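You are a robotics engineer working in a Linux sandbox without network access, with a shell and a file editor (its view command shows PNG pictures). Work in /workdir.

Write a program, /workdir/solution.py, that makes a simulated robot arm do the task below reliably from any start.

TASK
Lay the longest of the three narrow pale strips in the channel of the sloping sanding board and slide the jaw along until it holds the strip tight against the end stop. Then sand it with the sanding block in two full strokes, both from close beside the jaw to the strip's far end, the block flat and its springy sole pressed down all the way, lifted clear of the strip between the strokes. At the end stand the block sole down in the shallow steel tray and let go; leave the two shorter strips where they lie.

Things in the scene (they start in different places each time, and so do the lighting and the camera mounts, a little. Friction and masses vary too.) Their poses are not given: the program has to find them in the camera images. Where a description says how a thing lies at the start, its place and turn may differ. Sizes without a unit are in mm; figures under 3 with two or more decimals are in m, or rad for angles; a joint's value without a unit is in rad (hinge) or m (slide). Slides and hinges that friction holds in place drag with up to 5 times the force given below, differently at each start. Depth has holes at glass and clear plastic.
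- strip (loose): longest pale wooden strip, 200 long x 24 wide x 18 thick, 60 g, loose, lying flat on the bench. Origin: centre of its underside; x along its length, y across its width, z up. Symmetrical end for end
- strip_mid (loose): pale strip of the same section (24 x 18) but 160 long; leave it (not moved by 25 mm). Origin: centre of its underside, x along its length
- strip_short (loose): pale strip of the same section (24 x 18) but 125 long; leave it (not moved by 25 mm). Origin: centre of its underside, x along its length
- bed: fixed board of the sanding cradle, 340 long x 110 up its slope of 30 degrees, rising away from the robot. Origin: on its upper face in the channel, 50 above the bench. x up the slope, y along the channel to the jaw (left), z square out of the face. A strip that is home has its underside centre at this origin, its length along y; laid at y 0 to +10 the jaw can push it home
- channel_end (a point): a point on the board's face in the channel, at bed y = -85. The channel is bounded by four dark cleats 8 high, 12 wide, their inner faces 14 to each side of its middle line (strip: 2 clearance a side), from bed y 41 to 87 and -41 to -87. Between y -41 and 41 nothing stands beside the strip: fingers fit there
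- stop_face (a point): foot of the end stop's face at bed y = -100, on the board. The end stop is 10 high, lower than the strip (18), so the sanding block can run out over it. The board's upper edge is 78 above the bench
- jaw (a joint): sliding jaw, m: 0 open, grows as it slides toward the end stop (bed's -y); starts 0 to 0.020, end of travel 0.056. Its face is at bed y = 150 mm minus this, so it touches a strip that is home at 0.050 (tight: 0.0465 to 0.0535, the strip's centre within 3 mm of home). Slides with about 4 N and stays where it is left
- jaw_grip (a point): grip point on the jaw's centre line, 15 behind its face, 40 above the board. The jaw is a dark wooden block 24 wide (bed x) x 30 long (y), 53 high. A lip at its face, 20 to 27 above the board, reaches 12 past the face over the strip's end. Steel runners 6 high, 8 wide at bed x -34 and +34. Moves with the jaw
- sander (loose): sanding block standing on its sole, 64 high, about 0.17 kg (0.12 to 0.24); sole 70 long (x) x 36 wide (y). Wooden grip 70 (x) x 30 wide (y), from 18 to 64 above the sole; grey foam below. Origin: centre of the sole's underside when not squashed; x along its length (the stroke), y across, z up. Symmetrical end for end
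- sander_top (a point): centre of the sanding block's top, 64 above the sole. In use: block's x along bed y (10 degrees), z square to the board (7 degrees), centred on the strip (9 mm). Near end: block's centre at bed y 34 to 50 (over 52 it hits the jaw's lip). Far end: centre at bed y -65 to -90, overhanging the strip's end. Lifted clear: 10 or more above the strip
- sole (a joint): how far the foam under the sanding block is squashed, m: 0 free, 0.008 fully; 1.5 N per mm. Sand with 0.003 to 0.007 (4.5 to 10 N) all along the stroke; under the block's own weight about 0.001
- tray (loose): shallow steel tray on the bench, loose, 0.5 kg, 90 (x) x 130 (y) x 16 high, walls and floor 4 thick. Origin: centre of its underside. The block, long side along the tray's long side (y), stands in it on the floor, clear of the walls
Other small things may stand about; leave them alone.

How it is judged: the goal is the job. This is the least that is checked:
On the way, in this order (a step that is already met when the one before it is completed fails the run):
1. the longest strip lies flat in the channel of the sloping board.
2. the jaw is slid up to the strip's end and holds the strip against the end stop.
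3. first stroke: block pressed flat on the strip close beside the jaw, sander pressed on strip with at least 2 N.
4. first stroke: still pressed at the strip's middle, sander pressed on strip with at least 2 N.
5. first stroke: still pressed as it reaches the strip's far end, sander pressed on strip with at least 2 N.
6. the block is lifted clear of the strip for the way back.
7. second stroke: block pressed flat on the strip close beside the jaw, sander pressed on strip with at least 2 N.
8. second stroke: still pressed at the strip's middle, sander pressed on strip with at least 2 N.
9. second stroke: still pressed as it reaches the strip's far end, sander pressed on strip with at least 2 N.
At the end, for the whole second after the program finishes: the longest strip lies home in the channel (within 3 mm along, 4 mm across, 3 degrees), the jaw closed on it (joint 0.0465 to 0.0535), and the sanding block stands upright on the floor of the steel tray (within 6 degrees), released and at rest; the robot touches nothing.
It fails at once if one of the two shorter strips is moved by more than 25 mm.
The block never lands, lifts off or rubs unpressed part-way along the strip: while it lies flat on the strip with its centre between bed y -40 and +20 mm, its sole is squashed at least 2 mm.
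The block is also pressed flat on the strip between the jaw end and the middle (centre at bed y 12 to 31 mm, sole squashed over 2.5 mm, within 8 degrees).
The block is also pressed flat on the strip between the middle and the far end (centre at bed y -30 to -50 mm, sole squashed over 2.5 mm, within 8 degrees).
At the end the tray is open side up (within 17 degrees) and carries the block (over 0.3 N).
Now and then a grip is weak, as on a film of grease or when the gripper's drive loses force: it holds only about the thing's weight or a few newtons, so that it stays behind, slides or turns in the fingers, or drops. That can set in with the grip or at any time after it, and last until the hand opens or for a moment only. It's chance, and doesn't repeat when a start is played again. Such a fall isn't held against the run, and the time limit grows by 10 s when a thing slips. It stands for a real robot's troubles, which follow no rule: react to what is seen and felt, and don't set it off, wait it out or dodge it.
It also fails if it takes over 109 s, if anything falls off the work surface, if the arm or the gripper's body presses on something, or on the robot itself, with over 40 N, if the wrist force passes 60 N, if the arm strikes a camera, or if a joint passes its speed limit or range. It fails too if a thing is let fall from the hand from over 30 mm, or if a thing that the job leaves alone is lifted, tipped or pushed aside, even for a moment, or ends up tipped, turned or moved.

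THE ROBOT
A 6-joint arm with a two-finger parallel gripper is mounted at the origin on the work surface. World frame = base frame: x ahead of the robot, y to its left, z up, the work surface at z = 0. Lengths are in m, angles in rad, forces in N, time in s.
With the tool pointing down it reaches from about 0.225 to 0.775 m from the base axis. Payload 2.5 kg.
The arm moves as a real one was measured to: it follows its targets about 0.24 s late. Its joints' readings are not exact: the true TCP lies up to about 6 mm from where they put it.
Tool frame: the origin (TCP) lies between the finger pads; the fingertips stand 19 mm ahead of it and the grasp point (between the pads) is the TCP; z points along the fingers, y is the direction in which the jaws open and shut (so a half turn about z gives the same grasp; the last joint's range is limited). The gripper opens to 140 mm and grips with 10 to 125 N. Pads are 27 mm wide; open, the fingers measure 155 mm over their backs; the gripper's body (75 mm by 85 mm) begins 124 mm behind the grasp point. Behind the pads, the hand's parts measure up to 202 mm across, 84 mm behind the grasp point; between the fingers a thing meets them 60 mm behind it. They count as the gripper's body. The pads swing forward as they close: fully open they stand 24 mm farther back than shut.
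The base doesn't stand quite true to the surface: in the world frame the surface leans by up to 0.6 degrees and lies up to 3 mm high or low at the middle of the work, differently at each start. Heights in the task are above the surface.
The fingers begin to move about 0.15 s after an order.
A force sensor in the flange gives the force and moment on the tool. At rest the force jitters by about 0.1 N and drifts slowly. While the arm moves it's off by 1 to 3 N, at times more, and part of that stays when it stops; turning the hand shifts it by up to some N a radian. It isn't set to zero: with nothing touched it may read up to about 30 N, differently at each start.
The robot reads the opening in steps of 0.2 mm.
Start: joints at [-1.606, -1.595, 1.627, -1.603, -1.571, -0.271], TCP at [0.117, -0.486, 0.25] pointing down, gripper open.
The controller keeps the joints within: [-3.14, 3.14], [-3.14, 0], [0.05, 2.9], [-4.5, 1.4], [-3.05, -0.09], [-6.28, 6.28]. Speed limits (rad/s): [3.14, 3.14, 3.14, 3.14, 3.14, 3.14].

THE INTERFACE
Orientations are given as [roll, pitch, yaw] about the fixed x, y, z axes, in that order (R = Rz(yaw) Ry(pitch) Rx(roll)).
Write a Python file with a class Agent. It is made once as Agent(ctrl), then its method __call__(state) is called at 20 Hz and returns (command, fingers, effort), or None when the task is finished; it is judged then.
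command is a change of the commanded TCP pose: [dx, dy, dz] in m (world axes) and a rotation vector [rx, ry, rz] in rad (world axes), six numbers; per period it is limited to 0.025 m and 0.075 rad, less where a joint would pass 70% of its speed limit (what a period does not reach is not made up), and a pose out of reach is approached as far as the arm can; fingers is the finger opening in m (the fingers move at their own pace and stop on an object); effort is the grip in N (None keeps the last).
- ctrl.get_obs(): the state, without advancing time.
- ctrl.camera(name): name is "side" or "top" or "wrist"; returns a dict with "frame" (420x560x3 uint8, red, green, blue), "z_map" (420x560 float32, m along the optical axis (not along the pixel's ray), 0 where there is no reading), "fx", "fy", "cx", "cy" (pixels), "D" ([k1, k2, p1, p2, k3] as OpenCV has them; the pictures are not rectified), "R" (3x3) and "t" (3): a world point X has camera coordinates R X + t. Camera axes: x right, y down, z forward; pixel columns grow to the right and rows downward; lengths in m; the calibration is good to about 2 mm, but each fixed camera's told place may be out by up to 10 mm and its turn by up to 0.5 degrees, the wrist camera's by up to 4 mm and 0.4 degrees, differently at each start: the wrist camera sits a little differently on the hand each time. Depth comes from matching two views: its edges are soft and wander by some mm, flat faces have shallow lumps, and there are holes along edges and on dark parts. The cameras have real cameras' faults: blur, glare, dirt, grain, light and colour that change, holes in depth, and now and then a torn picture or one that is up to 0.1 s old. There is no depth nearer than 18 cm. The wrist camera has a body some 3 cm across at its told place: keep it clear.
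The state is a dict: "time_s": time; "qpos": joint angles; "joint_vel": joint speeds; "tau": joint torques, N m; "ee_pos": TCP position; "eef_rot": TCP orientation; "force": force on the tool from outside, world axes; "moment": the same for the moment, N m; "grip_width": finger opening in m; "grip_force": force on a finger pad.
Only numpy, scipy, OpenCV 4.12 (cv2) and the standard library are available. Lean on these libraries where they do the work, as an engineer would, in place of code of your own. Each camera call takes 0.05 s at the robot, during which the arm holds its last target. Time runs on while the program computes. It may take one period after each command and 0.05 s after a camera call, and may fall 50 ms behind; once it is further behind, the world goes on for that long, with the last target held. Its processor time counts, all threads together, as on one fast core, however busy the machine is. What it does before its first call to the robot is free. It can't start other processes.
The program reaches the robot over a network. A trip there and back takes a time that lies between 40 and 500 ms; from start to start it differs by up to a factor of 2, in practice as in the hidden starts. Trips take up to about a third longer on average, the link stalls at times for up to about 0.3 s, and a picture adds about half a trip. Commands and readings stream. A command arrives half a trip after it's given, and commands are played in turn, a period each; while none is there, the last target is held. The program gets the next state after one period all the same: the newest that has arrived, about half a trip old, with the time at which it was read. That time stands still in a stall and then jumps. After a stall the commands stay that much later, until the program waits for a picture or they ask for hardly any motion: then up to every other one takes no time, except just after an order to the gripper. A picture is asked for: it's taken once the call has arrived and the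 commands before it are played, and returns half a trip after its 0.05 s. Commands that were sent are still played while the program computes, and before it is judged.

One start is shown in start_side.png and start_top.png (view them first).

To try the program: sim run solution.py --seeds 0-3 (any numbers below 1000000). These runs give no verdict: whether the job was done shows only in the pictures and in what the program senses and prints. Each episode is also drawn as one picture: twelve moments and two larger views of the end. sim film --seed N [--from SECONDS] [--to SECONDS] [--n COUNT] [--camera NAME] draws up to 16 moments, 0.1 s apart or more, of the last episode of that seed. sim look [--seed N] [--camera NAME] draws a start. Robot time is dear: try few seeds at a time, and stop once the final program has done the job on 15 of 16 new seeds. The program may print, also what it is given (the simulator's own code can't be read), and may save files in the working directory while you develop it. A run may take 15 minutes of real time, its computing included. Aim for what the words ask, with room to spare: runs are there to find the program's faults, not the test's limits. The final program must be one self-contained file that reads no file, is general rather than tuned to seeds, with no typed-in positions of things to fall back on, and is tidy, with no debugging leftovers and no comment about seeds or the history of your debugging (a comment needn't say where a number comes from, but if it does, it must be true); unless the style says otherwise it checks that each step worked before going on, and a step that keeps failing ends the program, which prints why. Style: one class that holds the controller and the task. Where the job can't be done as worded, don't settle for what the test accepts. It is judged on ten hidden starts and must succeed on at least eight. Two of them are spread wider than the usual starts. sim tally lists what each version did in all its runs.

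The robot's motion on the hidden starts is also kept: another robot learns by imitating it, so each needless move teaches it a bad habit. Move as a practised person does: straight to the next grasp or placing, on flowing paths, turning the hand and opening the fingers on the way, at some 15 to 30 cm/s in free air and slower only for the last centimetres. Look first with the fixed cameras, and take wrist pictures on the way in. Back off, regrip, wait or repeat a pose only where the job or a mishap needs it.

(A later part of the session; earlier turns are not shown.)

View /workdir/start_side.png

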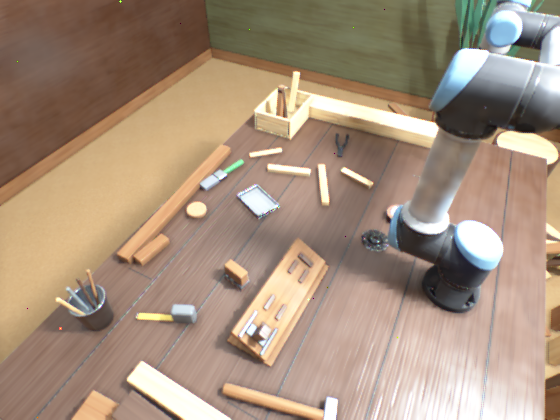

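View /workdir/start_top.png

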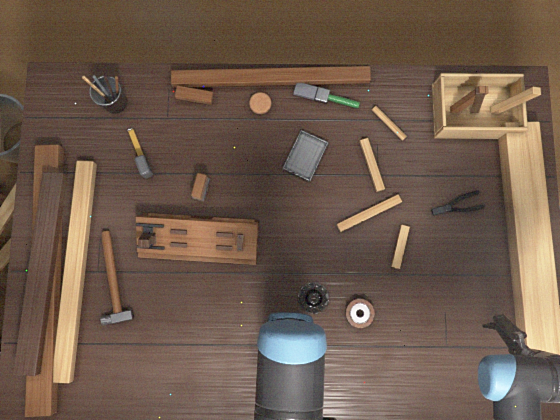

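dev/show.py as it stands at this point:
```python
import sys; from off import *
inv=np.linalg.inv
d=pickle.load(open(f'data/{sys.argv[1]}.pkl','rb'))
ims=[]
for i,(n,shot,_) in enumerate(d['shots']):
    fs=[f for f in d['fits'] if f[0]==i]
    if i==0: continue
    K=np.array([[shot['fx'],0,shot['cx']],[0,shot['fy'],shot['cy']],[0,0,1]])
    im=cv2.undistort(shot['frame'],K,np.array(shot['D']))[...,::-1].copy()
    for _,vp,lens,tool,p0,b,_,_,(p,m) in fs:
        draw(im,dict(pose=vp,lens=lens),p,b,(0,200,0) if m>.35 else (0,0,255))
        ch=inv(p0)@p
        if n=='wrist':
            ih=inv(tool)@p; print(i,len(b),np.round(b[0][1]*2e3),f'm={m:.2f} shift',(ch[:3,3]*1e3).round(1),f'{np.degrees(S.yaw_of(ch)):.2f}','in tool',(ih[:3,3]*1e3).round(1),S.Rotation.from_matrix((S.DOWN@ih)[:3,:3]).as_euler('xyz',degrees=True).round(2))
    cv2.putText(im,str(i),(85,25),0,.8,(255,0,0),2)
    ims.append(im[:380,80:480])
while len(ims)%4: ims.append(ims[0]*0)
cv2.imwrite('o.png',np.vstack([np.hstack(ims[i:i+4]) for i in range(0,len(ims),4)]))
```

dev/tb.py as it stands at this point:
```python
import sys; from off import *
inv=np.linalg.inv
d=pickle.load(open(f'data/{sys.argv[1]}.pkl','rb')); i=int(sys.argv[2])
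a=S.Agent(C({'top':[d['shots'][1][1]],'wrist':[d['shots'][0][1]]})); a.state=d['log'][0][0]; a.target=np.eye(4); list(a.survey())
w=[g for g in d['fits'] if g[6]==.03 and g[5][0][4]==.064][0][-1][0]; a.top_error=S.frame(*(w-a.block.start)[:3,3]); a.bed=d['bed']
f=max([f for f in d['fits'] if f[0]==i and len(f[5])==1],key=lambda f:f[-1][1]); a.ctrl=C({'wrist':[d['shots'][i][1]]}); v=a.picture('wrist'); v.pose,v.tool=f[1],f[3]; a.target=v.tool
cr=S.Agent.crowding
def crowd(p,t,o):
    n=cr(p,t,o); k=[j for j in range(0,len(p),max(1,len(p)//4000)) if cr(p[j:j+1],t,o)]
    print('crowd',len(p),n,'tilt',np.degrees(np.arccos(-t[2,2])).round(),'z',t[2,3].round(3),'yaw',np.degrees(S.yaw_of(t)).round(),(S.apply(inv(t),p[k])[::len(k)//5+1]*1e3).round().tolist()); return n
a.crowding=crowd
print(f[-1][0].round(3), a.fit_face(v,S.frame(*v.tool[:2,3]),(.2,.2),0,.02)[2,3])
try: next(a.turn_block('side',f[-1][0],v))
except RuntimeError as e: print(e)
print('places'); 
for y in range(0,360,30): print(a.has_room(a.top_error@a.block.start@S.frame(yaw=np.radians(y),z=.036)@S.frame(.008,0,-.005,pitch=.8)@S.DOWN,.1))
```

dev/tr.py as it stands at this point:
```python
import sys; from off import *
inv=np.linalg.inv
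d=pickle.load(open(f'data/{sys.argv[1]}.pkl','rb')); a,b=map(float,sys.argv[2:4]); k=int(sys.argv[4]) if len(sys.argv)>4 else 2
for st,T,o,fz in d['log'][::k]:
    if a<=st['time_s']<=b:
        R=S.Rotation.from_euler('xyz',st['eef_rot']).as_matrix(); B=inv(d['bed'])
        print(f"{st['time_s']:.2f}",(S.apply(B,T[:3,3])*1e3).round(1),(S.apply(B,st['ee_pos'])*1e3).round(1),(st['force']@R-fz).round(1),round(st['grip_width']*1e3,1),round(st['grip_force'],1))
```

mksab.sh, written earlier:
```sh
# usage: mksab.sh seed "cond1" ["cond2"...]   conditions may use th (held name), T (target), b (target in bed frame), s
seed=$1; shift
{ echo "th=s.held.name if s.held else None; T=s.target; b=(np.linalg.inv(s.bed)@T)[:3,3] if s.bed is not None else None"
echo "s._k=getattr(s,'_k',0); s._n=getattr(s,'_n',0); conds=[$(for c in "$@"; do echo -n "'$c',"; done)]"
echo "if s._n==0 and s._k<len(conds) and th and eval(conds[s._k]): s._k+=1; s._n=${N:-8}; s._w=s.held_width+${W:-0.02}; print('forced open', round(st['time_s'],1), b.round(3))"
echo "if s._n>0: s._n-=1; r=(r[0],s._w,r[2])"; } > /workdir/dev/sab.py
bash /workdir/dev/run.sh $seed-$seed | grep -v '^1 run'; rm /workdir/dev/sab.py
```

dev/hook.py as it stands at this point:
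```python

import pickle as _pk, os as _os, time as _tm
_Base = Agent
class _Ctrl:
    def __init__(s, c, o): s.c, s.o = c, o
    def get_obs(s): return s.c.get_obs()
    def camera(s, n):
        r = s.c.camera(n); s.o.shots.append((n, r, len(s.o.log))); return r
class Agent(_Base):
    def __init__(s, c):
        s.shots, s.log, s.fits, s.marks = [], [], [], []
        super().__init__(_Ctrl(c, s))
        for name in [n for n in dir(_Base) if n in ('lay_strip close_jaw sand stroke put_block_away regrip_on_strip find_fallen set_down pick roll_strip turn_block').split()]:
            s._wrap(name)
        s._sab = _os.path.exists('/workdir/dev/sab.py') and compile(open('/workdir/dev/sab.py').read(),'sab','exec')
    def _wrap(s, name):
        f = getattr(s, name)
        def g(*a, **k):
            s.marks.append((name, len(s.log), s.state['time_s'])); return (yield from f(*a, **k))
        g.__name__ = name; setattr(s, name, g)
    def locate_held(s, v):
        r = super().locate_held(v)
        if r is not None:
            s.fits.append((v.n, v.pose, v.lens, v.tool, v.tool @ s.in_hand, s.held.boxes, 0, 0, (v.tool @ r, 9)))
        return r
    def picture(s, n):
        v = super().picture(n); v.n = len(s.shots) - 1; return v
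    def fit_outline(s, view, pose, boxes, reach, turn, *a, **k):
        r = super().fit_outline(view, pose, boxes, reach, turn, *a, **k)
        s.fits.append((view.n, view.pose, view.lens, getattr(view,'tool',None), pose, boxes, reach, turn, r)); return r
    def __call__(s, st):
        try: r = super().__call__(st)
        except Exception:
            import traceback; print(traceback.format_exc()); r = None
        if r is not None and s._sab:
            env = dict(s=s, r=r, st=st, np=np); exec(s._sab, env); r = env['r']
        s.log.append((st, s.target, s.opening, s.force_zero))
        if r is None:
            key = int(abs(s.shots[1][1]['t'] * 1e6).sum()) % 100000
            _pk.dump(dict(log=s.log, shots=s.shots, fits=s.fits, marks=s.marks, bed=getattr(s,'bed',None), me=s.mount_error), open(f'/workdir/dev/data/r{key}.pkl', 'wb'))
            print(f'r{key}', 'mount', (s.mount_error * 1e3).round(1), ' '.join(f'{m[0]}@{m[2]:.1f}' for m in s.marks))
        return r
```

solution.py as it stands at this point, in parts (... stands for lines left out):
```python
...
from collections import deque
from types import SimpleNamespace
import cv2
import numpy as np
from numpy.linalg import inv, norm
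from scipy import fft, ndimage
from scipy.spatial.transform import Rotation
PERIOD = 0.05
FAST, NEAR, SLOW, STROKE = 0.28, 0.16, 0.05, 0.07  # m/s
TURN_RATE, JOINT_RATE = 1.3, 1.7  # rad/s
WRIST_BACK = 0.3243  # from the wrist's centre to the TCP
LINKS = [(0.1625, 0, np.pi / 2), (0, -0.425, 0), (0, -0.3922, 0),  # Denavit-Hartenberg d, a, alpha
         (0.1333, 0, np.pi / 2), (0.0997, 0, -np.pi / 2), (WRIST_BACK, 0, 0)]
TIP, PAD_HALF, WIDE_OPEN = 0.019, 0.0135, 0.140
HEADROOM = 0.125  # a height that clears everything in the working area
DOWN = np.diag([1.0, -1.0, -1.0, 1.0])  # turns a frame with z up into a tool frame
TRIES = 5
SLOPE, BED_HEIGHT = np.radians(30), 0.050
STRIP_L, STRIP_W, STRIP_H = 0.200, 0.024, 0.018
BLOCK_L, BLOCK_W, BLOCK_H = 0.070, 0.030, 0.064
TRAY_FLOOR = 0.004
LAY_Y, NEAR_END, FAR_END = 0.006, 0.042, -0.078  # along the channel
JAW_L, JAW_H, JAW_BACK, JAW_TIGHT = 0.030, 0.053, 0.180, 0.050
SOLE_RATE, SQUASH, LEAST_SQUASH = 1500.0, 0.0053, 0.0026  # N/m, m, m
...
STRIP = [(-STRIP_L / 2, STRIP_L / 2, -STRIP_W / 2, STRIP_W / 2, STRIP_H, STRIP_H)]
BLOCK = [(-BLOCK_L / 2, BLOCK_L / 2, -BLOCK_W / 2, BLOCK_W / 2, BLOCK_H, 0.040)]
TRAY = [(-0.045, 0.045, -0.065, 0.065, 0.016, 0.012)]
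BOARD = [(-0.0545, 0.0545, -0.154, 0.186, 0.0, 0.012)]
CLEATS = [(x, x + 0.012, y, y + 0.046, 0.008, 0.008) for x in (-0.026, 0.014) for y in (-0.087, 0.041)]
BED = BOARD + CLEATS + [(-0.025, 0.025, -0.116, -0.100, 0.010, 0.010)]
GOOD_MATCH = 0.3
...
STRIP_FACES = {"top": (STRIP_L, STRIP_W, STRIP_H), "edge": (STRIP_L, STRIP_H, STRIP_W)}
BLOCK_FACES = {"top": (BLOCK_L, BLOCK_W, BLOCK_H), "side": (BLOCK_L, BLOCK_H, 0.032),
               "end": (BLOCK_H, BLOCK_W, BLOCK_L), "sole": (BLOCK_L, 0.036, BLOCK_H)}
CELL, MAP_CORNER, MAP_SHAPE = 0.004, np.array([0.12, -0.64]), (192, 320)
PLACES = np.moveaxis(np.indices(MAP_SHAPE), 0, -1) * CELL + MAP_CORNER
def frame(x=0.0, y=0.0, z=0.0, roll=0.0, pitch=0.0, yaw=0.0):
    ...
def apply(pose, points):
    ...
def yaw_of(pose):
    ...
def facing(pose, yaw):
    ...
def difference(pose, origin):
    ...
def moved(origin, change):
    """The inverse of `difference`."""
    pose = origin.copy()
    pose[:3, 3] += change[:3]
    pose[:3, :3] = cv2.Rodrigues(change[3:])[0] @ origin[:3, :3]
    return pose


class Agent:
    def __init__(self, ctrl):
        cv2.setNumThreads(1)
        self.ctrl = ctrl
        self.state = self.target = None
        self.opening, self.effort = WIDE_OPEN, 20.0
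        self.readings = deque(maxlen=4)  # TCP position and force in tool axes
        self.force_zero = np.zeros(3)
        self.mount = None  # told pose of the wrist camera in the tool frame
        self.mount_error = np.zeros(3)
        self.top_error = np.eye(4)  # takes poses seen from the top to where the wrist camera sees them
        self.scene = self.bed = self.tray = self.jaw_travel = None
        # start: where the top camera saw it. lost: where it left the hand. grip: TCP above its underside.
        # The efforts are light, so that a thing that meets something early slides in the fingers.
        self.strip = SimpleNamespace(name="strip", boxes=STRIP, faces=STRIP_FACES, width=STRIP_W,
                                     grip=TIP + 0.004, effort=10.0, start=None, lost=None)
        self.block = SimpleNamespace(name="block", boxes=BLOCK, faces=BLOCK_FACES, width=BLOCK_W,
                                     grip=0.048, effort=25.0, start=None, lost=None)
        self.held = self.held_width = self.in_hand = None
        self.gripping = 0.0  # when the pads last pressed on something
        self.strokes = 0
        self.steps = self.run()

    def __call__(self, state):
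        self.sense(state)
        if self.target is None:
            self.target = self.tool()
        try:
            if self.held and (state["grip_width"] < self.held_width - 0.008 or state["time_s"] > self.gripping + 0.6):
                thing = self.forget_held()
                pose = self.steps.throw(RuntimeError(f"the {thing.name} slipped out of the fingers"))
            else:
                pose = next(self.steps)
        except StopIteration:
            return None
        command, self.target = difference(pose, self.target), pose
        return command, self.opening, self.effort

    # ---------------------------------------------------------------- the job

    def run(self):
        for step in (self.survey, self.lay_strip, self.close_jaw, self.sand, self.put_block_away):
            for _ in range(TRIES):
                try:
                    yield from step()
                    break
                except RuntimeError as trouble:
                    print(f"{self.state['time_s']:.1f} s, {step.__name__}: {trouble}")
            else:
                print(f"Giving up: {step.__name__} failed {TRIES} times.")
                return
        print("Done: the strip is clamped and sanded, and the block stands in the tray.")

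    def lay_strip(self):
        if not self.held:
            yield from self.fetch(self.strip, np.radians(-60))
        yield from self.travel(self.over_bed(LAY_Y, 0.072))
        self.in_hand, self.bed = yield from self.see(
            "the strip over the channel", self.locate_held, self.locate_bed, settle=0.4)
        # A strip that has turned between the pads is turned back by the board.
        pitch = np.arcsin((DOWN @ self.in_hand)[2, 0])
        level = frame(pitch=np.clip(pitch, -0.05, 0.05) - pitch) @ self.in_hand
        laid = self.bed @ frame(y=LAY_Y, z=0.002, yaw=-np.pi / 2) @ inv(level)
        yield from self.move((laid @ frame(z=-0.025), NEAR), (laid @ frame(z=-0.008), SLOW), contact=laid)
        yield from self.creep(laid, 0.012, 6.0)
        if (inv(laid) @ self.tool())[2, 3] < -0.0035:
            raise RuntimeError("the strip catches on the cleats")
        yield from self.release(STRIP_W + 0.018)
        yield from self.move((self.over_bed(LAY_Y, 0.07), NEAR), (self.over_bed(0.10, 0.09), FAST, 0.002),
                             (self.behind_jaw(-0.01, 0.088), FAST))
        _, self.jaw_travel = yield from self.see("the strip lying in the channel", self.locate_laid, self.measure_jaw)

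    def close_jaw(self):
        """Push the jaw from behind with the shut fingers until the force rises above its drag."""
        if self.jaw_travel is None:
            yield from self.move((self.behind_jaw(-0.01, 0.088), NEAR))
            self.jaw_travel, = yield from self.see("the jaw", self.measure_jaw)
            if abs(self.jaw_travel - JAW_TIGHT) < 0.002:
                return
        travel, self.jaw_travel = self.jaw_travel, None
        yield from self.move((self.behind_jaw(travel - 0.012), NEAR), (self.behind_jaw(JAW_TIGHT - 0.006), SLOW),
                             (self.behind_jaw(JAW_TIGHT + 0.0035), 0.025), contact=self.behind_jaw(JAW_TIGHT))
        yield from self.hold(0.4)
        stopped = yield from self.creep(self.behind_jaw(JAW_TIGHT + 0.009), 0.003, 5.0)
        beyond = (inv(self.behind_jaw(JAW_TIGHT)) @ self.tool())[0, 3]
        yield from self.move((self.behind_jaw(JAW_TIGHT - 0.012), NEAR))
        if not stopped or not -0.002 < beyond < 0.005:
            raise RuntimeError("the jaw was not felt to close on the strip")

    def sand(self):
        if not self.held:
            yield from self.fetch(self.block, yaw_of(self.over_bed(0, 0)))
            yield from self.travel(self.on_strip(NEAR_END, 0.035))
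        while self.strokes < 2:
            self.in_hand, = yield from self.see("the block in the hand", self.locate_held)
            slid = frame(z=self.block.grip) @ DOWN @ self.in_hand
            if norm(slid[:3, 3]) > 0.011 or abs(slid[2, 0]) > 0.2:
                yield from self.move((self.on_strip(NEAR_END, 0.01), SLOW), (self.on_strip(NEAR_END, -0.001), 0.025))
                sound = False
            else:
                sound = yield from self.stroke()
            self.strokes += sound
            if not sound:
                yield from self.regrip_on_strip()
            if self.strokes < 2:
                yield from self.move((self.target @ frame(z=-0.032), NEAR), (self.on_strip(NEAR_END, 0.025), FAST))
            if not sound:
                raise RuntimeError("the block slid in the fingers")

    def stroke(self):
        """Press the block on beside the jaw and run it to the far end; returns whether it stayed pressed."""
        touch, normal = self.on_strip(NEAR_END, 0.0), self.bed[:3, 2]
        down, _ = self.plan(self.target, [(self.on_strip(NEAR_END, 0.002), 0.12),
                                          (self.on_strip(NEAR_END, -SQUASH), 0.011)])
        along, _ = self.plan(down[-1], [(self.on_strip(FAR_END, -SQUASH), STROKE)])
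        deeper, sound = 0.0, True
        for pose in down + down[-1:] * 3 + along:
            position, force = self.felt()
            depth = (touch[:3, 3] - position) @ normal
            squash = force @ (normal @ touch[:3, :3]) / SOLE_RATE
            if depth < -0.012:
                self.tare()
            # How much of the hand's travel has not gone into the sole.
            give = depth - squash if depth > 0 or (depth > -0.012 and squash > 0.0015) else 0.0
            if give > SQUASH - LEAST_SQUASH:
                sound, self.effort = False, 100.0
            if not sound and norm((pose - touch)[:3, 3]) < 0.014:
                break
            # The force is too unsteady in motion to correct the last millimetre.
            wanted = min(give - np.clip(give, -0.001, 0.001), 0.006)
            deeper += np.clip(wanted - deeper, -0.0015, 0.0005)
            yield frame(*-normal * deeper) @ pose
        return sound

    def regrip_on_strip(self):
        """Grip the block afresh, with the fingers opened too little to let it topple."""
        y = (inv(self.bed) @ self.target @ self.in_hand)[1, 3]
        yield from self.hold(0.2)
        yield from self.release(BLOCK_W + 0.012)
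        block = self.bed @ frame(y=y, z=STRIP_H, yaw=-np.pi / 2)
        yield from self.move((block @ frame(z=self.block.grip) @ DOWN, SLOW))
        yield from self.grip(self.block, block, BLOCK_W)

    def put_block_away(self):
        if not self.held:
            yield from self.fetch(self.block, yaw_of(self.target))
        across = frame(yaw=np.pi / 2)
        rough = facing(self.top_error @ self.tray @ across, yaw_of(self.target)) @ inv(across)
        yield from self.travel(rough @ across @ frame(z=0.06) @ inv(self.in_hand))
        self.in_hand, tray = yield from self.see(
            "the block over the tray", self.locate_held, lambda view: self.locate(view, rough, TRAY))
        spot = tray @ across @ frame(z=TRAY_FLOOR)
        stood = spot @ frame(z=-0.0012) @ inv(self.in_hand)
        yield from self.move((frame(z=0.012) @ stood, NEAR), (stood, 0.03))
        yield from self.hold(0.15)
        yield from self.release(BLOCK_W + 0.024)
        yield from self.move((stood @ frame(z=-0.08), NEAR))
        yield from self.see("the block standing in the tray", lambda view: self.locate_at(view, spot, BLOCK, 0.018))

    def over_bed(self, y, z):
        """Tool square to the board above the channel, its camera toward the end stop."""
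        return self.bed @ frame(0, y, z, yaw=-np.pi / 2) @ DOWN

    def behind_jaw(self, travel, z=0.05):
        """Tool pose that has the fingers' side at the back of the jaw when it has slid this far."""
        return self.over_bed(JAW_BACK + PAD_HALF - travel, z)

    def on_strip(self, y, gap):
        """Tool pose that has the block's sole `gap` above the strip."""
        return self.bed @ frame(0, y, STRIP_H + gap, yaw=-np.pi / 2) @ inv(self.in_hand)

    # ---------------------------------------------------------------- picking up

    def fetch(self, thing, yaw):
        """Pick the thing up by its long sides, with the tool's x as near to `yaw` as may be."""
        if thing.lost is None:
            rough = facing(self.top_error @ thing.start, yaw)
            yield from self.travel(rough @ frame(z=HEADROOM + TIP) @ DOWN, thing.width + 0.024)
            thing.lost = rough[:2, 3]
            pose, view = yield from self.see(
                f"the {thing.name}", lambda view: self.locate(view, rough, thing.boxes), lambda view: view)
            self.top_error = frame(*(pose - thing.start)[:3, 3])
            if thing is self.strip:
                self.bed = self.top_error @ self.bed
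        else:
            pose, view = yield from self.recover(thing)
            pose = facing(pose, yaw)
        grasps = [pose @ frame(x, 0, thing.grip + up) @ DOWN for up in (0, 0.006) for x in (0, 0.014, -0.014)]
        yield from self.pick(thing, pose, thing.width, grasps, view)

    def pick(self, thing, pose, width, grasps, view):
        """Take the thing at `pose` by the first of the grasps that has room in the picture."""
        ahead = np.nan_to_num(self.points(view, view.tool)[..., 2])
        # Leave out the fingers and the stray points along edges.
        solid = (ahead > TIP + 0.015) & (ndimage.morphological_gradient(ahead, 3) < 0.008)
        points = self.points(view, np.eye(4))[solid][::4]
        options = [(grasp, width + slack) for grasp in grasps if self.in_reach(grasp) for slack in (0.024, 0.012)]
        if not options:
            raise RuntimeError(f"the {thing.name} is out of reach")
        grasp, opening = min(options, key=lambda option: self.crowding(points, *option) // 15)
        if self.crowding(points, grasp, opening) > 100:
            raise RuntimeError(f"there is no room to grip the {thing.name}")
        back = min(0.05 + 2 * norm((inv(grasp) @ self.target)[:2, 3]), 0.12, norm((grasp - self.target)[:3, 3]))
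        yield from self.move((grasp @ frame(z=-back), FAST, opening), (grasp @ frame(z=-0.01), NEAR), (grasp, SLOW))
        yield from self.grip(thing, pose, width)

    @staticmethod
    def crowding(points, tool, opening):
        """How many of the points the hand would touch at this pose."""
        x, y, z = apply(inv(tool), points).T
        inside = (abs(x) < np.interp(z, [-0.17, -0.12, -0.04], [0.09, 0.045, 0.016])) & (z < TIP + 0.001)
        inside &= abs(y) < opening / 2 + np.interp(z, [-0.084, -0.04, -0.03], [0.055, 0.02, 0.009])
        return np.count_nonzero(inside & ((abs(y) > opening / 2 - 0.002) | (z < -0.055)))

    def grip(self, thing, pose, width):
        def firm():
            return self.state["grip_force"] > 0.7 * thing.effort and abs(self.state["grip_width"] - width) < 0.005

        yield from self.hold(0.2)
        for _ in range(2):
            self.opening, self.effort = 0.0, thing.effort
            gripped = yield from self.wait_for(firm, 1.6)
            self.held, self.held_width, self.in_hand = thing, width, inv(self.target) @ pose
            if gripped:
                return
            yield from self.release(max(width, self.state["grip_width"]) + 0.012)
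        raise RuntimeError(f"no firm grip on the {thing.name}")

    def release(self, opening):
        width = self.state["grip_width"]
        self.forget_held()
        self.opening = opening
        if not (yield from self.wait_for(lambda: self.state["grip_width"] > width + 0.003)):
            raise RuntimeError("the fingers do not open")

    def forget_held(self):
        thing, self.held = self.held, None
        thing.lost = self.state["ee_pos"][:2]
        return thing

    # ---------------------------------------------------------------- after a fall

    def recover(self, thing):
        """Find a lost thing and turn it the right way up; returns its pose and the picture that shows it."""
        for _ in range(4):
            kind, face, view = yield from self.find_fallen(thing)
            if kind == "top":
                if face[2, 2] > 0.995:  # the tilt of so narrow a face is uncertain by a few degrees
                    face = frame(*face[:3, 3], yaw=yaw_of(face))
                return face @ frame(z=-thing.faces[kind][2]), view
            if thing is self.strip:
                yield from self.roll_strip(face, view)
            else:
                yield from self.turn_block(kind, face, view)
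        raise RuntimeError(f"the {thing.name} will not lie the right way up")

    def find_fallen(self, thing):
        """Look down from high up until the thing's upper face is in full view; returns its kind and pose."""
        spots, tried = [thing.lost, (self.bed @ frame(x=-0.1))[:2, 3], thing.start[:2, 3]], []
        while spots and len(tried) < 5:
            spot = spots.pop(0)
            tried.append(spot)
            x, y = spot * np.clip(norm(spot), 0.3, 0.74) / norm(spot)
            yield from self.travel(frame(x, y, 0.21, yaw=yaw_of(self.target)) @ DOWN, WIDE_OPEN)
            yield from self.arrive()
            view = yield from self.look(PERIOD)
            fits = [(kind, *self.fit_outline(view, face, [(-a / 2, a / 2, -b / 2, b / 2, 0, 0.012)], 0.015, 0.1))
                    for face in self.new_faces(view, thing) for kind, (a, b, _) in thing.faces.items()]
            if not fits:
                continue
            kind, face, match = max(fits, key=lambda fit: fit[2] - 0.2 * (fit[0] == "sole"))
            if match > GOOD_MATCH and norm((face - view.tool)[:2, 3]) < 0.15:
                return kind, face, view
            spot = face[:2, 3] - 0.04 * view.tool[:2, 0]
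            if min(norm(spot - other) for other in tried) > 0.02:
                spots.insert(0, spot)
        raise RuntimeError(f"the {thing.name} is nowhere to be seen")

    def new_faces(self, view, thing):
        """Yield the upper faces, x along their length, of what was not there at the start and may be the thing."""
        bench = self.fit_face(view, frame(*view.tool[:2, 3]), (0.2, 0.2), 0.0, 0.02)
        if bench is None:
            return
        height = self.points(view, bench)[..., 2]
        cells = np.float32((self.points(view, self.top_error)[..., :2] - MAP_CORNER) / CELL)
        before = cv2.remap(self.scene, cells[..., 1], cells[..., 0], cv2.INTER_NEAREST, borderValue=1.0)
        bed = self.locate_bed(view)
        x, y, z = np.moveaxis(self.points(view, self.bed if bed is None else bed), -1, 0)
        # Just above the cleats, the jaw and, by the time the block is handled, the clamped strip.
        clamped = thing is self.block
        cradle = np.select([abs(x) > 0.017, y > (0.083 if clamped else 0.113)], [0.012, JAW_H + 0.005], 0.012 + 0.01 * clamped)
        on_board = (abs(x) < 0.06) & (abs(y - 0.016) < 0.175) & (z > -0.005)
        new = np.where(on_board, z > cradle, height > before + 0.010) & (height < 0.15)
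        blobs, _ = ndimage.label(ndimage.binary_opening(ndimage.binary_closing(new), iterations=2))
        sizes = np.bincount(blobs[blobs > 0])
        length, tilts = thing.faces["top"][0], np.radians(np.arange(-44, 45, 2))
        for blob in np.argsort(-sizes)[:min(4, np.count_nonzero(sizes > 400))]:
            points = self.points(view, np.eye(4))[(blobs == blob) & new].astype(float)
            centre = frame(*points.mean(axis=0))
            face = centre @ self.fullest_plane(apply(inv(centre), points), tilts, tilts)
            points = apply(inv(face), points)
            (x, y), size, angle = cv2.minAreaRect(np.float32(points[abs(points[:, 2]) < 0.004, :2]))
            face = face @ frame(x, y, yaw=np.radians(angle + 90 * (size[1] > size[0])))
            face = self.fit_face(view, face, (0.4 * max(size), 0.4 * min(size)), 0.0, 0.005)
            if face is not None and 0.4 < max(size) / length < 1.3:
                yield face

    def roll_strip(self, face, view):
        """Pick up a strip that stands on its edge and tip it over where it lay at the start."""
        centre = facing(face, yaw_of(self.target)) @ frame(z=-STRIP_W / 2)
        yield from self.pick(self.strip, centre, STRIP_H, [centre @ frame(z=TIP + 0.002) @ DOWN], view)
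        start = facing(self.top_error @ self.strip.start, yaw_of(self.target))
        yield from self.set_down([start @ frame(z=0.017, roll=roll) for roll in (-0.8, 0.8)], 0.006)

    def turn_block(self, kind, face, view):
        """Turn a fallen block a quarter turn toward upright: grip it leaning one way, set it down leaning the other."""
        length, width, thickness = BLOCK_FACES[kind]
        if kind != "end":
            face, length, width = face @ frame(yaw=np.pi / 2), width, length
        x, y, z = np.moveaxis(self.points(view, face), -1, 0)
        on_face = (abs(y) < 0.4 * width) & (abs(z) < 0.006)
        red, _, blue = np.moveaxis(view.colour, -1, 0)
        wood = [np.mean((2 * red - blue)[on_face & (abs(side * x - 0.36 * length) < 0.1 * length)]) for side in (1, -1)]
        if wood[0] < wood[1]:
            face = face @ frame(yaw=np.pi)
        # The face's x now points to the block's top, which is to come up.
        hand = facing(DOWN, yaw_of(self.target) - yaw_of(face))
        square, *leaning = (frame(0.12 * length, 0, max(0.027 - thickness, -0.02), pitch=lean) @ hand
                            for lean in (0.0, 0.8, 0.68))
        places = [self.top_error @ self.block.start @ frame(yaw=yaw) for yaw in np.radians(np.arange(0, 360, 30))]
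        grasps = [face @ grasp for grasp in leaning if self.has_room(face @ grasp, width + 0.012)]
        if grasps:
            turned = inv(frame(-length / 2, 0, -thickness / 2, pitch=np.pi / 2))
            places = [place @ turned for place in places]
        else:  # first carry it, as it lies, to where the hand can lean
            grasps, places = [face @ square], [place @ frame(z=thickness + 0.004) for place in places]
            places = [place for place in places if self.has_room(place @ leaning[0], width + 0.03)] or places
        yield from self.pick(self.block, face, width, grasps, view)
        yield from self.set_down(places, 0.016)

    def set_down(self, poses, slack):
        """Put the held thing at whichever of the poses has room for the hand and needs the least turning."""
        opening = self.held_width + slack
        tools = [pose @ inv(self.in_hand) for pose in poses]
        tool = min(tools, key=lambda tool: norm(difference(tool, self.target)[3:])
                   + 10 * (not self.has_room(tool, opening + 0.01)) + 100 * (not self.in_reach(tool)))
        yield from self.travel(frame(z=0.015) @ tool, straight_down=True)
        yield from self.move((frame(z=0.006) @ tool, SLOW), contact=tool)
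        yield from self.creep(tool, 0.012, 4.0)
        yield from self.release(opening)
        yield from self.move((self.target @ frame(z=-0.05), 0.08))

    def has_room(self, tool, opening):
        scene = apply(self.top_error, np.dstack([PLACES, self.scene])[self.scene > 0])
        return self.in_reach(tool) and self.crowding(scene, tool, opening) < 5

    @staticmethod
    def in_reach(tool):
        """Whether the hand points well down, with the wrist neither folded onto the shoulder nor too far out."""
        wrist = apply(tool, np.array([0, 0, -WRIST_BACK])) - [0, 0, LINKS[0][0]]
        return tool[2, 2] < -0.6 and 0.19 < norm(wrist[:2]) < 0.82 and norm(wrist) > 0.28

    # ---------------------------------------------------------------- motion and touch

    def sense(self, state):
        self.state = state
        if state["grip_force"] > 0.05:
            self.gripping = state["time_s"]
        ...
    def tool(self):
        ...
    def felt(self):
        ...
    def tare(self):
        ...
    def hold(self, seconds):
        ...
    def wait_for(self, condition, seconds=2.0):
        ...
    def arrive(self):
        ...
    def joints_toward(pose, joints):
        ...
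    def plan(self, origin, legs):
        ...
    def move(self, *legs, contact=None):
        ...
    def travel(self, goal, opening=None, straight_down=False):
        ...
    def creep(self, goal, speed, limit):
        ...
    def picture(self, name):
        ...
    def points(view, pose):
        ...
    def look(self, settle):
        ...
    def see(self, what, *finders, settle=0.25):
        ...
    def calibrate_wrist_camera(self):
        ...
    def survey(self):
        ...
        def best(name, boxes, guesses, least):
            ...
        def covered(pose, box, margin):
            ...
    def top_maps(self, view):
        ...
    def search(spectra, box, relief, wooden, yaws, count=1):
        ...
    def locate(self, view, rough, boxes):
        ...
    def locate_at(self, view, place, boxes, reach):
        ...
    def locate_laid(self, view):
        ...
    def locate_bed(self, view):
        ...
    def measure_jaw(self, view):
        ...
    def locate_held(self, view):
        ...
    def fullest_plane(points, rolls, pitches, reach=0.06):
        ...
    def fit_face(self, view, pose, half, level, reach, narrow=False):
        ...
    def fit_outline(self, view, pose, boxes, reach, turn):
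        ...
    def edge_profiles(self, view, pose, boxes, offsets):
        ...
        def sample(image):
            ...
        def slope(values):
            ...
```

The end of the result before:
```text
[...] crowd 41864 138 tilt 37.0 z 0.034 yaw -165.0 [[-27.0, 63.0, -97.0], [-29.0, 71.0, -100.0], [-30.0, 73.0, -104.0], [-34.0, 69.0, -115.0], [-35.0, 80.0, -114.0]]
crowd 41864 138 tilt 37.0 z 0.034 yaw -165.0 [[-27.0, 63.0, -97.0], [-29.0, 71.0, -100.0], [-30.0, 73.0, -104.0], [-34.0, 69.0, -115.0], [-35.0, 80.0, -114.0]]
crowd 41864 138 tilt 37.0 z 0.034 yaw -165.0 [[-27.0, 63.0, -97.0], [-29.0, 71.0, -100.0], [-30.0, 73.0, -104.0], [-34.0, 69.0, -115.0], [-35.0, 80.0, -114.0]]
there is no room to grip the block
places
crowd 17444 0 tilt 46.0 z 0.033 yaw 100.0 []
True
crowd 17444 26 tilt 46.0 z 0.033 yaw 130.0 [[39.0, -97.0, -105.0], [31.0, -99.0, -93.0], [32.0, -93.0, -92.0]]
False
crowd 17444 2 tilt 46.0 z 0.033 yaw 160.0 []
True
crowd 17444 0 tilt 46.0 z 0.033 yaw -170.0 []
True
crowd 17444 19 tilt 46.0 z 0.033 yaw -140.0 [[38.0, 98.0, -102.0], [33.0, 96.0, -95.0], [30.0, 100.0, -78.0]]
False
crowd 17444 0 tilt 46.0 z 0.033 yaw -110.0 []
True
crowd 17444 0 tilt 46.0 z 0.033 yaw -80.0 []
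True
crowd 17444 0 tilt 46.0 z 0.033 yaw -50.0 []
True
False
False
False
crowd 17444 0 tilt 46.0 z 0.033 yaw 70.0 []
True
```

```bash
cd /workdir; python3 - <<'E'
s=open('solution.py').read()
def rep(a,b):
    global s
    assert a in s,a
    s=s.replace(a,b)
def between(a,b,new):
    global s
    i=s.index(a); j=s.index(b,i); s=s[:i]+new+s[j:]
between("        square, *leaning = (frame","    # ---------------------------------------------------------------- motion",'''        square, *leaning = (frame(0.12 * length, 0, max(0.027 - thickness, -0.02), pitch=lean) @ hand
                            for lean in (0.0, 0.8, 0.68))
        grasps = [face @ grasp for grasp in leaning if self.cramped(face @ grasp, width + 0.012) < 40]
        yield from self.pick(self.block, face, width, grasps + [face @ square], view)
        places = [self.top_error @ self.block.start @ frame(yaw=yaw) for yaw in np.radians(np.arange(0, 360, 30))]
        if abs(self.in_hand[2, 0]) > 0.3:
            turned = inv(frame(-length / 2, 0, -thickness / 2, pitch=np.pi / 2))
            yield from self.set_down([place @ turned for place in places], 0.016)
        else:  # there was no room to lean: carry it, as it lies, to where there is
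            places = sorted((place @ frame(z=thickness + 0.004) for place in places),
                            key=lambda place: self.cramped(place @ leaning[0], width + 0.03, spare=0.05))
            yield from self.set_down(places[:3], 0.016)

    def set_down(self, poses, slack):
        """Put the held thing at whichever of the poses has room for the hand and needs the least turning."""
        opening = self.held_width + slack
        tool = min((pose @ inv(self.in_hand) for pose in poses),
                   key=lambda tool: norm(difference(tool, self.target)[3:]) + self.cramped(tool, opening, spare=0.03))
        yield from self.travel(frame(z=0.015) @ tool, straight_down=True)
        yield from self.move((frame(z=0.006) @ tool, SLOW), contact=tool)
        yield from self.creep(tool, 0.012, 4.0)
        yield from self.release(opening)
        yield from self.move((self.target @ frame(z=-0.05), 0.08))

    def cramped(self, tool, opening, spare=0.0):
        """How many cells of the standing scene the hand would touch; very many if it is out of reach."""
        scene = apply(self.top_error, np.dstack([PLACES, self.scene])[self.scene > 0])
        return self.crowding(scene, tool, opening) + 1000 * (not self.in_reach(tool, spare))

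    @staticmethod
    def in_reach(tool, spare=0.0):
        """Whether the hand points well down, with the wrist neither folded onto the shoulder nor too far out."""
        wrist = apply(tool, np.array([0, 0, -WRIST_BACK])) - [0, 0, LINKS[0][0]]
        return tool[2, 2] < -0.6 and 0.19 + spare < norm(wrist[:2]) < 0.82 - spare and norm(wrist) > 0.28

''')
open('solution.py','w').write(s)
h=open('dev/hook.py').read()
h=h.replace("        if r is None:\n            key","        if r is None or (st['time_s'] > 100 and not hasattr(s,'_d') and not setattr(s,'_d',1)):\n            key")
open('dev/hook.py','w').write(h)
E
cd dev; N=16 W=0.04 bash mksab.sh 24  'th=="block" and s.strokes==2 and b[1]<-0.07 and b[2]>0.067'| grep -v -e printed;  N=16 W=0.04 bash mksab.sh 25   'th=="block" and s.strokes==1 and b[1]>0 and b[2]>0.085'| grep -v -e printed
```

```text
seed 24: stopped at 129.01 s: out of time (129.01 s, 2.51 s of it while the program computed)
  peaks (forces smoothed over 0.04 s; joint_speed as a share of its limit): {'wrist_N': 22.55, 'joint_speed': 0.46}
    forced open 31.5 [ 0.    -0.081  0.069]
    32.9 s, put_block_away: the block slipped out of the fingers
    71.5 s, put_block_away: the block will not lie the right way up
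    94.0 s, put_block_away: the block slipped out of the fingers
    r3181 mount [ 3.9 -4.3 -1.3] lay_strip@0.0 pick@3.9 close_jaw@13.4 sand@16.6 pick@18.1 stroke@22.5 stroke@27.6 put_block_away@31.4 put_block_away@32.9 find_fallen@32.9 turn_block@36.8 pick@36.8 set_down@39.9 find_fallen@45.7 turn_block@47.3 pick@47.3 set_down@50.0 find_fallen@54.6 turn_block@56.2 pick@56.2 set_down@58.8 find_fallen@63.4 turn_block@65.0 pick@65.0 set_down@67.6 put_block_away@71.5 find_fallen@71.5 turn_block@73.1 pick@73.1 set_down@75.7 find_fallen@80.3 turn_block@81.8 pick@81.8 set_down@84.5 find_fallen@89.1 turn_block@90.7 pick@90.7 set_down@93.3 put_block_away@94.0 find_fallen@94.0 turn_block@95.3 pick@95.3 set_down@97.9
seed 24 drawn, picture: /workdir/pics/film_95_24.png
seed 25: ran (72.8 s, 1.29 s of it while the program computed)
  peaks (forces smoothed over 0.04 s; joint_speed as a share of its limit): {'wrist_N': 20.55, 'joint_speed': 0.53}
    forced open 26.8 [0.    0.001 0.094]
    28.5 s, sand: the block slipped out of the fingers
    33.9 s, sand: the block slipped out of the fingers
    Done: the strip is clamped and sanded, and the block stands in the tray.
    r2291 mount [-0.6 -3.5 -4.1] lay_strip@0.0 pick@3.1 close_jaw@12.9 sand@16.1 pick@18.0 stroke@22.4 sand@28.5 find_fallen@28.5 turn_block@30.0 pick@30.0 set_down@33.2 sand@33.9 find_fallen@33.9 turn_block@35.1 pick@35.1 set_down@37.7 find_fallen@43.3 turn_block@44.9 pick@44.9 set_down@48.3 find_fallen@54.2 pick@56.3 stroke@62.1 put_block_away@65.9
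seed 25 drawn, picture: /workdir/pics/film_96_25.png
```

```bash
cd /workdir/dev; python3 show.py r3181 | grep 'm=0.[6-9]' | tail -8; python3 tb.py r3181 11 | cut -c1-250 | head -14; python3 tr.py r2291 31.5 34.5
```

View /workdir/dev/o.png

```text
9 1 70.0 m=0.91 shift [ 0.2 -0.3 -0. ] -0.21 in tool [ 37.7   2.1 177.1] [  -5.37    0.5  -138.69]
10 1 70.0 m=0.91 shift [ 0.2 -0.2  0. ] -0.74 in tool [ -4.9  -0.7 172. ] [ -5.88   0.69 -89.72]
11 1 70.0 m=0.92 shift [0. 0. 0.] -0.00 in tool [ -5.9  -0.6 172.1] [ -5.78   0.57 -90.06]
12 1 70.0 m=0.93 shift [-0.6 -0.1  0. ] 0.74 in tool [ -6.1  -0.6 172. ] [ -5.88   0.92 -89.38]
13 1 70.0 m=0.91 shift [-0.3 -0.3  0. ] 0.42 in tool [ -5.   -0.7 172. ] [ -5.76   0.95 -89.86]
14 1 70.0 m=0.93 shift [-0.5 -0.5  0. ] 0.95 in tool [ -6.4  -0.7 172. ] [ -5.68   0.89 -89.45]
15 1 70.0 m=0.93 shift [-0.5 -0.3  0. ] 0.53 in tool [ -6.1  -0.8 172. ] [ -5.7    0.57 -89.75]
16 1 70.0 m=0.87 shift [-0.3  0.2 -0. ] 0.11 in tool [ -9.2  -0.8 172. ] [ -6.03   0.87 -89.99]
[[-0.933 -0.357 -0.046  0.655]
 [ 0.36  -0.928 -0.09   0.296]
 [-0.01  -0.101  0.995  0.038]
 [ 0.     0.     0.     1.   ]] 0.0058854885101447315
crowd 18582 329 tilt 52.0 z 0.032 yaw -110.0 [[85.0, 90.0, -164.0], [58.0, 79.0, -153.0], [88.0, 47.0, -190.0], [11.0, 93.0, -87.0], [27.0, 71.0, -118.0]]
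crowd 18582 63 tilt 45.0 z 0.032 yaw -111.0 [[36.0, 91.0, -106.0], [37.0, 81.0, -112.0], [26.0, 84.0, -95.0], [27.0, 82.0, -87.0]]
crowd 39106 0 tilt 6.0 z 0.032 yaw -111.0 []
crowd 39106 0 tilt 6.0 z 0.032 yaw -111.0 []
crowd 39106 0 tilt 6.0 z 0.032 yaw -111.0 []
places
31.50 [-74.7  26.7 137.6] [-19.7  32.4 155.6] [-2.2 -2.7 -2.5] 94.1 0.0
31.61 [-82.3  27.1 124.9] [-32.6  30.7 154.4] [-2.4 -1.7 -2.6] 94.1 0.0
31.68 [-89.1  27.9 110.4] [-40.5  29.7 153.4] [-2.2 -2.  -2. ] 94.1 0.0
31.81 [-96.   28.6  96. ] [-55.4  28.2 149. ] [-2.8 -0.6 -1.9] 94.1 0.0
31.91 [-102.9   29.3   81.6] [-65.3  27.5 142.7] [-2.3 -2.5 -2. ] 94.1 0.0
31.99 [-109.5   30.1   67.8] [-72.1  27.4 135.8] [-1.9 -1.9 -1.9] 94.1 0.0
32.10 [-114.8   30.6   56.7] [-80.   27.6 124.1] [-2.1 -2.4 -1.9] 94.1 0.0
32.21 [-118.6   31.    48.7] [-87.6  28.2 110.3] [-4.  -2.8 -2.8] 94.1 0.0
32.31 [-120.5   31.2   44.7] [-94.5  28.8  96.6] [-3.  -2.9 -1.6] 94.1 0.0
32.41 [-121.3   31.3   43. ] [-101.3   29.5   82.8] [-2.3 -2.5 -1.6] 94.1 0.0
32.52 [-121.5   31.3   42.6] [-108.    30.2   69.2] [-3.7 -2.6 -2.1] 94.1 0.0
32.61 [-121.5   31.3   42.6] [-112.8   30.6   59.8] [-1.9 -2.6 -1.7] 94.1 0.0
32.71 [-121.5   31.3   42.6] [-116.6   30.9   52.3] [-4.  -2.2 -1.7] 94.1 0.0
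32.81 [-121.5   31.3   42.6] [-119.    31.1   47.6] [-3.3 -2.6 -2.7] 94.1 0.0
32.91 [-121.5   31.3   42.6] [-120.4   31.2   45. ] [-3.1 -3.3 -2.2] 94.1 0.0
33.01 [-121.5   31.3   42.6] [-121.    31.3   43.7] [-3.1 -3.  -2.2] 94.1 0.0
33.11 [-121.5   31.3   42.6] [-121.3   31.3   43.1] [-3.  -2.2 -1.3] 90.0 0.0
33.21 [-121.1   31.3   43.6] [-121.1   31.4   42.9] [-4.6 -1.7 -9.2] 69.0 25.1
33.31 [-118.6   31.    48.8] [-121.    31.4   42.8] [ -1.6  -2.3 -10.6] 69.0 25.3
33.41 [-113.4   30.6   59.1] [-121.2   31.4   42.7] [-3.2 -2.6 -4.5] 69.0 26.7
33.49 [-104.1   30.1   76.3] [-121.4   31.4   42.7] [-3.4 -3.  -1.4] 69.7 8.7
33.61 [-92.3  29.6  97.3] [-121.1   31.2   43.9] [-2.9 -2.8 -0.1] 69.7 8.0
33.71 [-78.6  29.2 121. ] [-119.2   31.    47.7] [-3.4 -3.4 -0.3] 69.7 7.2
33.81 [-63.7  28.2 141.9] [-115.3   30.7   55.1] [-3.2 -2.8  0.1] 69.7 5.9
33.91 [-54.4  26.8 150.1] [-108.4   30.5   67.3] [-2.8 -2.3  0.1] 53.3 0.0
34.01 [-50.2  27.2 159.2] [-98.5  30.2  84. ] [-3.7 -3.6 -1.4] 12.9 0.0
34.11 [-43.3  27.7 173.7] [-86.3  29.9 103.8] [-2.5 -1.3 -1. ] 0.0 0.0
34.20 [-36.4  28.2 188.2] [-73.9  29.2 121.5] [-3.4 -2.5 -2.5] 0.0 0.0
34.31 [-32.1  28.5 197.4] [-62.8  28.2 137.5] [-3.6 -3.1 -2.1] 0.0 0.0
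34.39 [-31.1  28.5 199.3] [-56.5  27.8 148. ] [-2.4 -1.9 -1.1] 0.0 0.0
Traceback (most recent call last):
  File "/workdir/dev/tb.py", line 16, in <module>
    for y in range(0,360,30): print(a.has_room(a.top_error@a.block.start@S.frame(yaw=np.radians(y),z=.036)@S.frame(.008,0,-.005,pitch=.8)@S.DOWN,.1))
                                    ^^^^^^^^^^
AttributeError: 'Agent' object has no attribute 'has_room'
```

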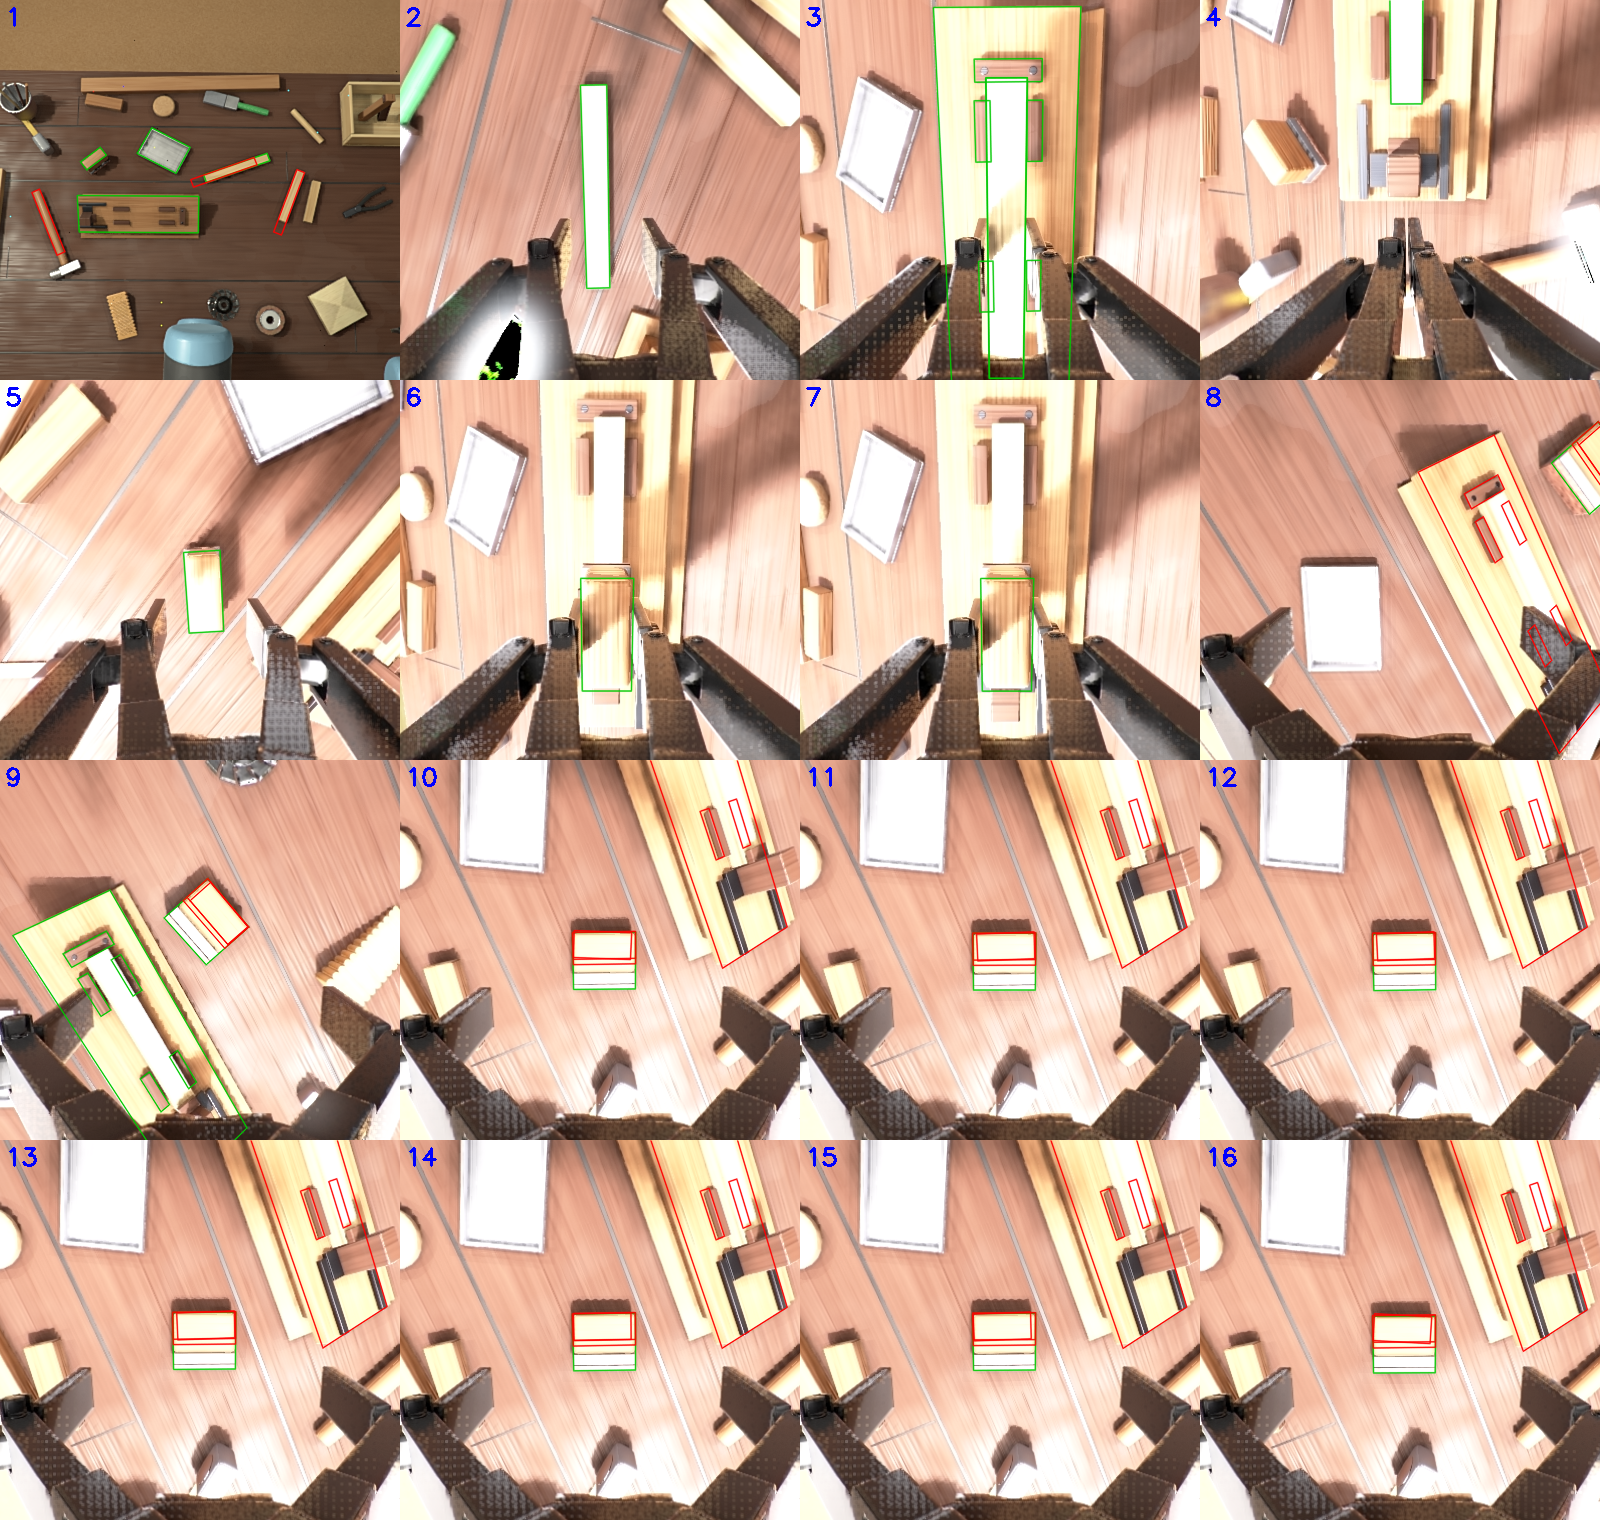

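```bash
cd /workdir; python3 - <<'E'
s=open('solution.py').read()
def rep(a,b):
    global s
    assert a in s,a
    s=s.replace(a,b)
rep("for lean in (0.0, 0.8, 0.68))","for lean in (0.0, 0.74, 0.66))")
rep('''        grasps = [face @ grasp for grasp in leaning if self.cramped(face @ grasp, width + 0.012) < 40]
        yield from self.pick(self.block, face, width, grasps + [face @ square], view)
        places = [self.top_error @ self.block.start @ frame(yaw=yaw) for yaw in np.radians(np.arange(0, 360, 30))]
''','''        start = self.top_error @ self.block.start
        moved_before = norm((face - start)[:2, 3]) < 0.01
        grasps = [face @ grasp for grasp in leaning if moved_before or self.cramped(face @ grasp, width + 0.012) < 40]
        yield from self.pick(self.block, face, width, grasps + [face @ square], view)
        places = [start @ frame(yaw=yaw) for yaw in np.radians(np.arange(0, 360, 20))]
''')
rep('''            places = sorted((place @ frame(z=thickness + 0.004) for place in places),
''','''            lying = frame(z=thickness + 0.003, pitch=0.1 * (kind == "side"))  # it rests on the rim of its wider sole
            places = sorted((place @ lying for place in places),
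''')
rep("yield from self.set_down(places[:3], 0.016)","yield from self.set_down(places[:2], 0.016)")
rep('''        try:
            if self.held and (''','''        if self.held and state["grip_force"] < 0.6 * self.held.effort:
            self.effort = max(self.effort, 3 * self.held.effort)
        try:
            if self.held and (''')
open('solution.py','w').write(s)
E
cd dev; N=16 W=0.04 bash mksab.sh 24  'th=="block" and s.strokes==2 and b[1]<-0.07 and b[2]>0.067'| grep -v -e printed;  N=16 W=0.04 bash mksab.sh 26 'th=="block" and T[2,3]>0.17 and b[0]<0.13' | grep -v -e printed
```

```text
seed 24: ran (68.87 s, 1.2 s of it while the program computed)
  peaks (forces smoothed over 0.04 s; joint_speed as a share of its limit): {'wrist_N': 22.74, 'joint_speed': 0.46}
    forced open 31.5 [ 0.    -0.082  0.069]
    32.9 s, put_block_away: the block slipped out of the fingers
    Done: the strip is clamped and sanded, and the block stands in the tray.
    r3181 mount [ 3.9 -4.3 -1.3] lay_strip@0.0 pick@3.9 close_jaw@13.4 sand@16.6 pick@18.1 stroke@22.5 stroke@27.6 put_block_away@31.4 put_block_away@32.9 find_fallen@32.9 turn_block@36.8 pick@36.8 set_down@40.0 find_fallen@45.7 turn_block@47.3 pick@47.3 set_down@50.6 find_fallen@56.4 pick@58.4
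seed 24 drawn, picture: /workdir/pics/film_97_24.png
seed 26: ran (68.58 s, 0.93 s of it while the program computed)
  peaks (forces smoothed over 0.04 s; joint_speed as a share of its limit): {'wrist_N': 23.7, 'joint_speed': 0.59}
    forced open 21.7 [ 0.129 -0.199  0.065]
    22.6 s, sand: the block slipped out of the fingers
    53.0 s, sand: the block slid in the fingers
    Done: the strip is clamped and sanded, and the block stands in the tray.
    r7862 mount [-2.7 -1.9 -3.1] lay_strip@0.0 pick@3.5 close_jaw@13.4 sand@16.3 pick@18.8 sand@22.6 find_fallen@22.6 turn_block@26.2 pick@26.2 set_down@31.5 find_fallen@36.9 pick@40.5 stroke@46.6 regrip_on_strip@50.4 sand@53.0 stroke@53.3 stroke@58.2 put_block_away@61.9
seed 26 drawn, picture: /workdir/pics/film_98_26.png
```

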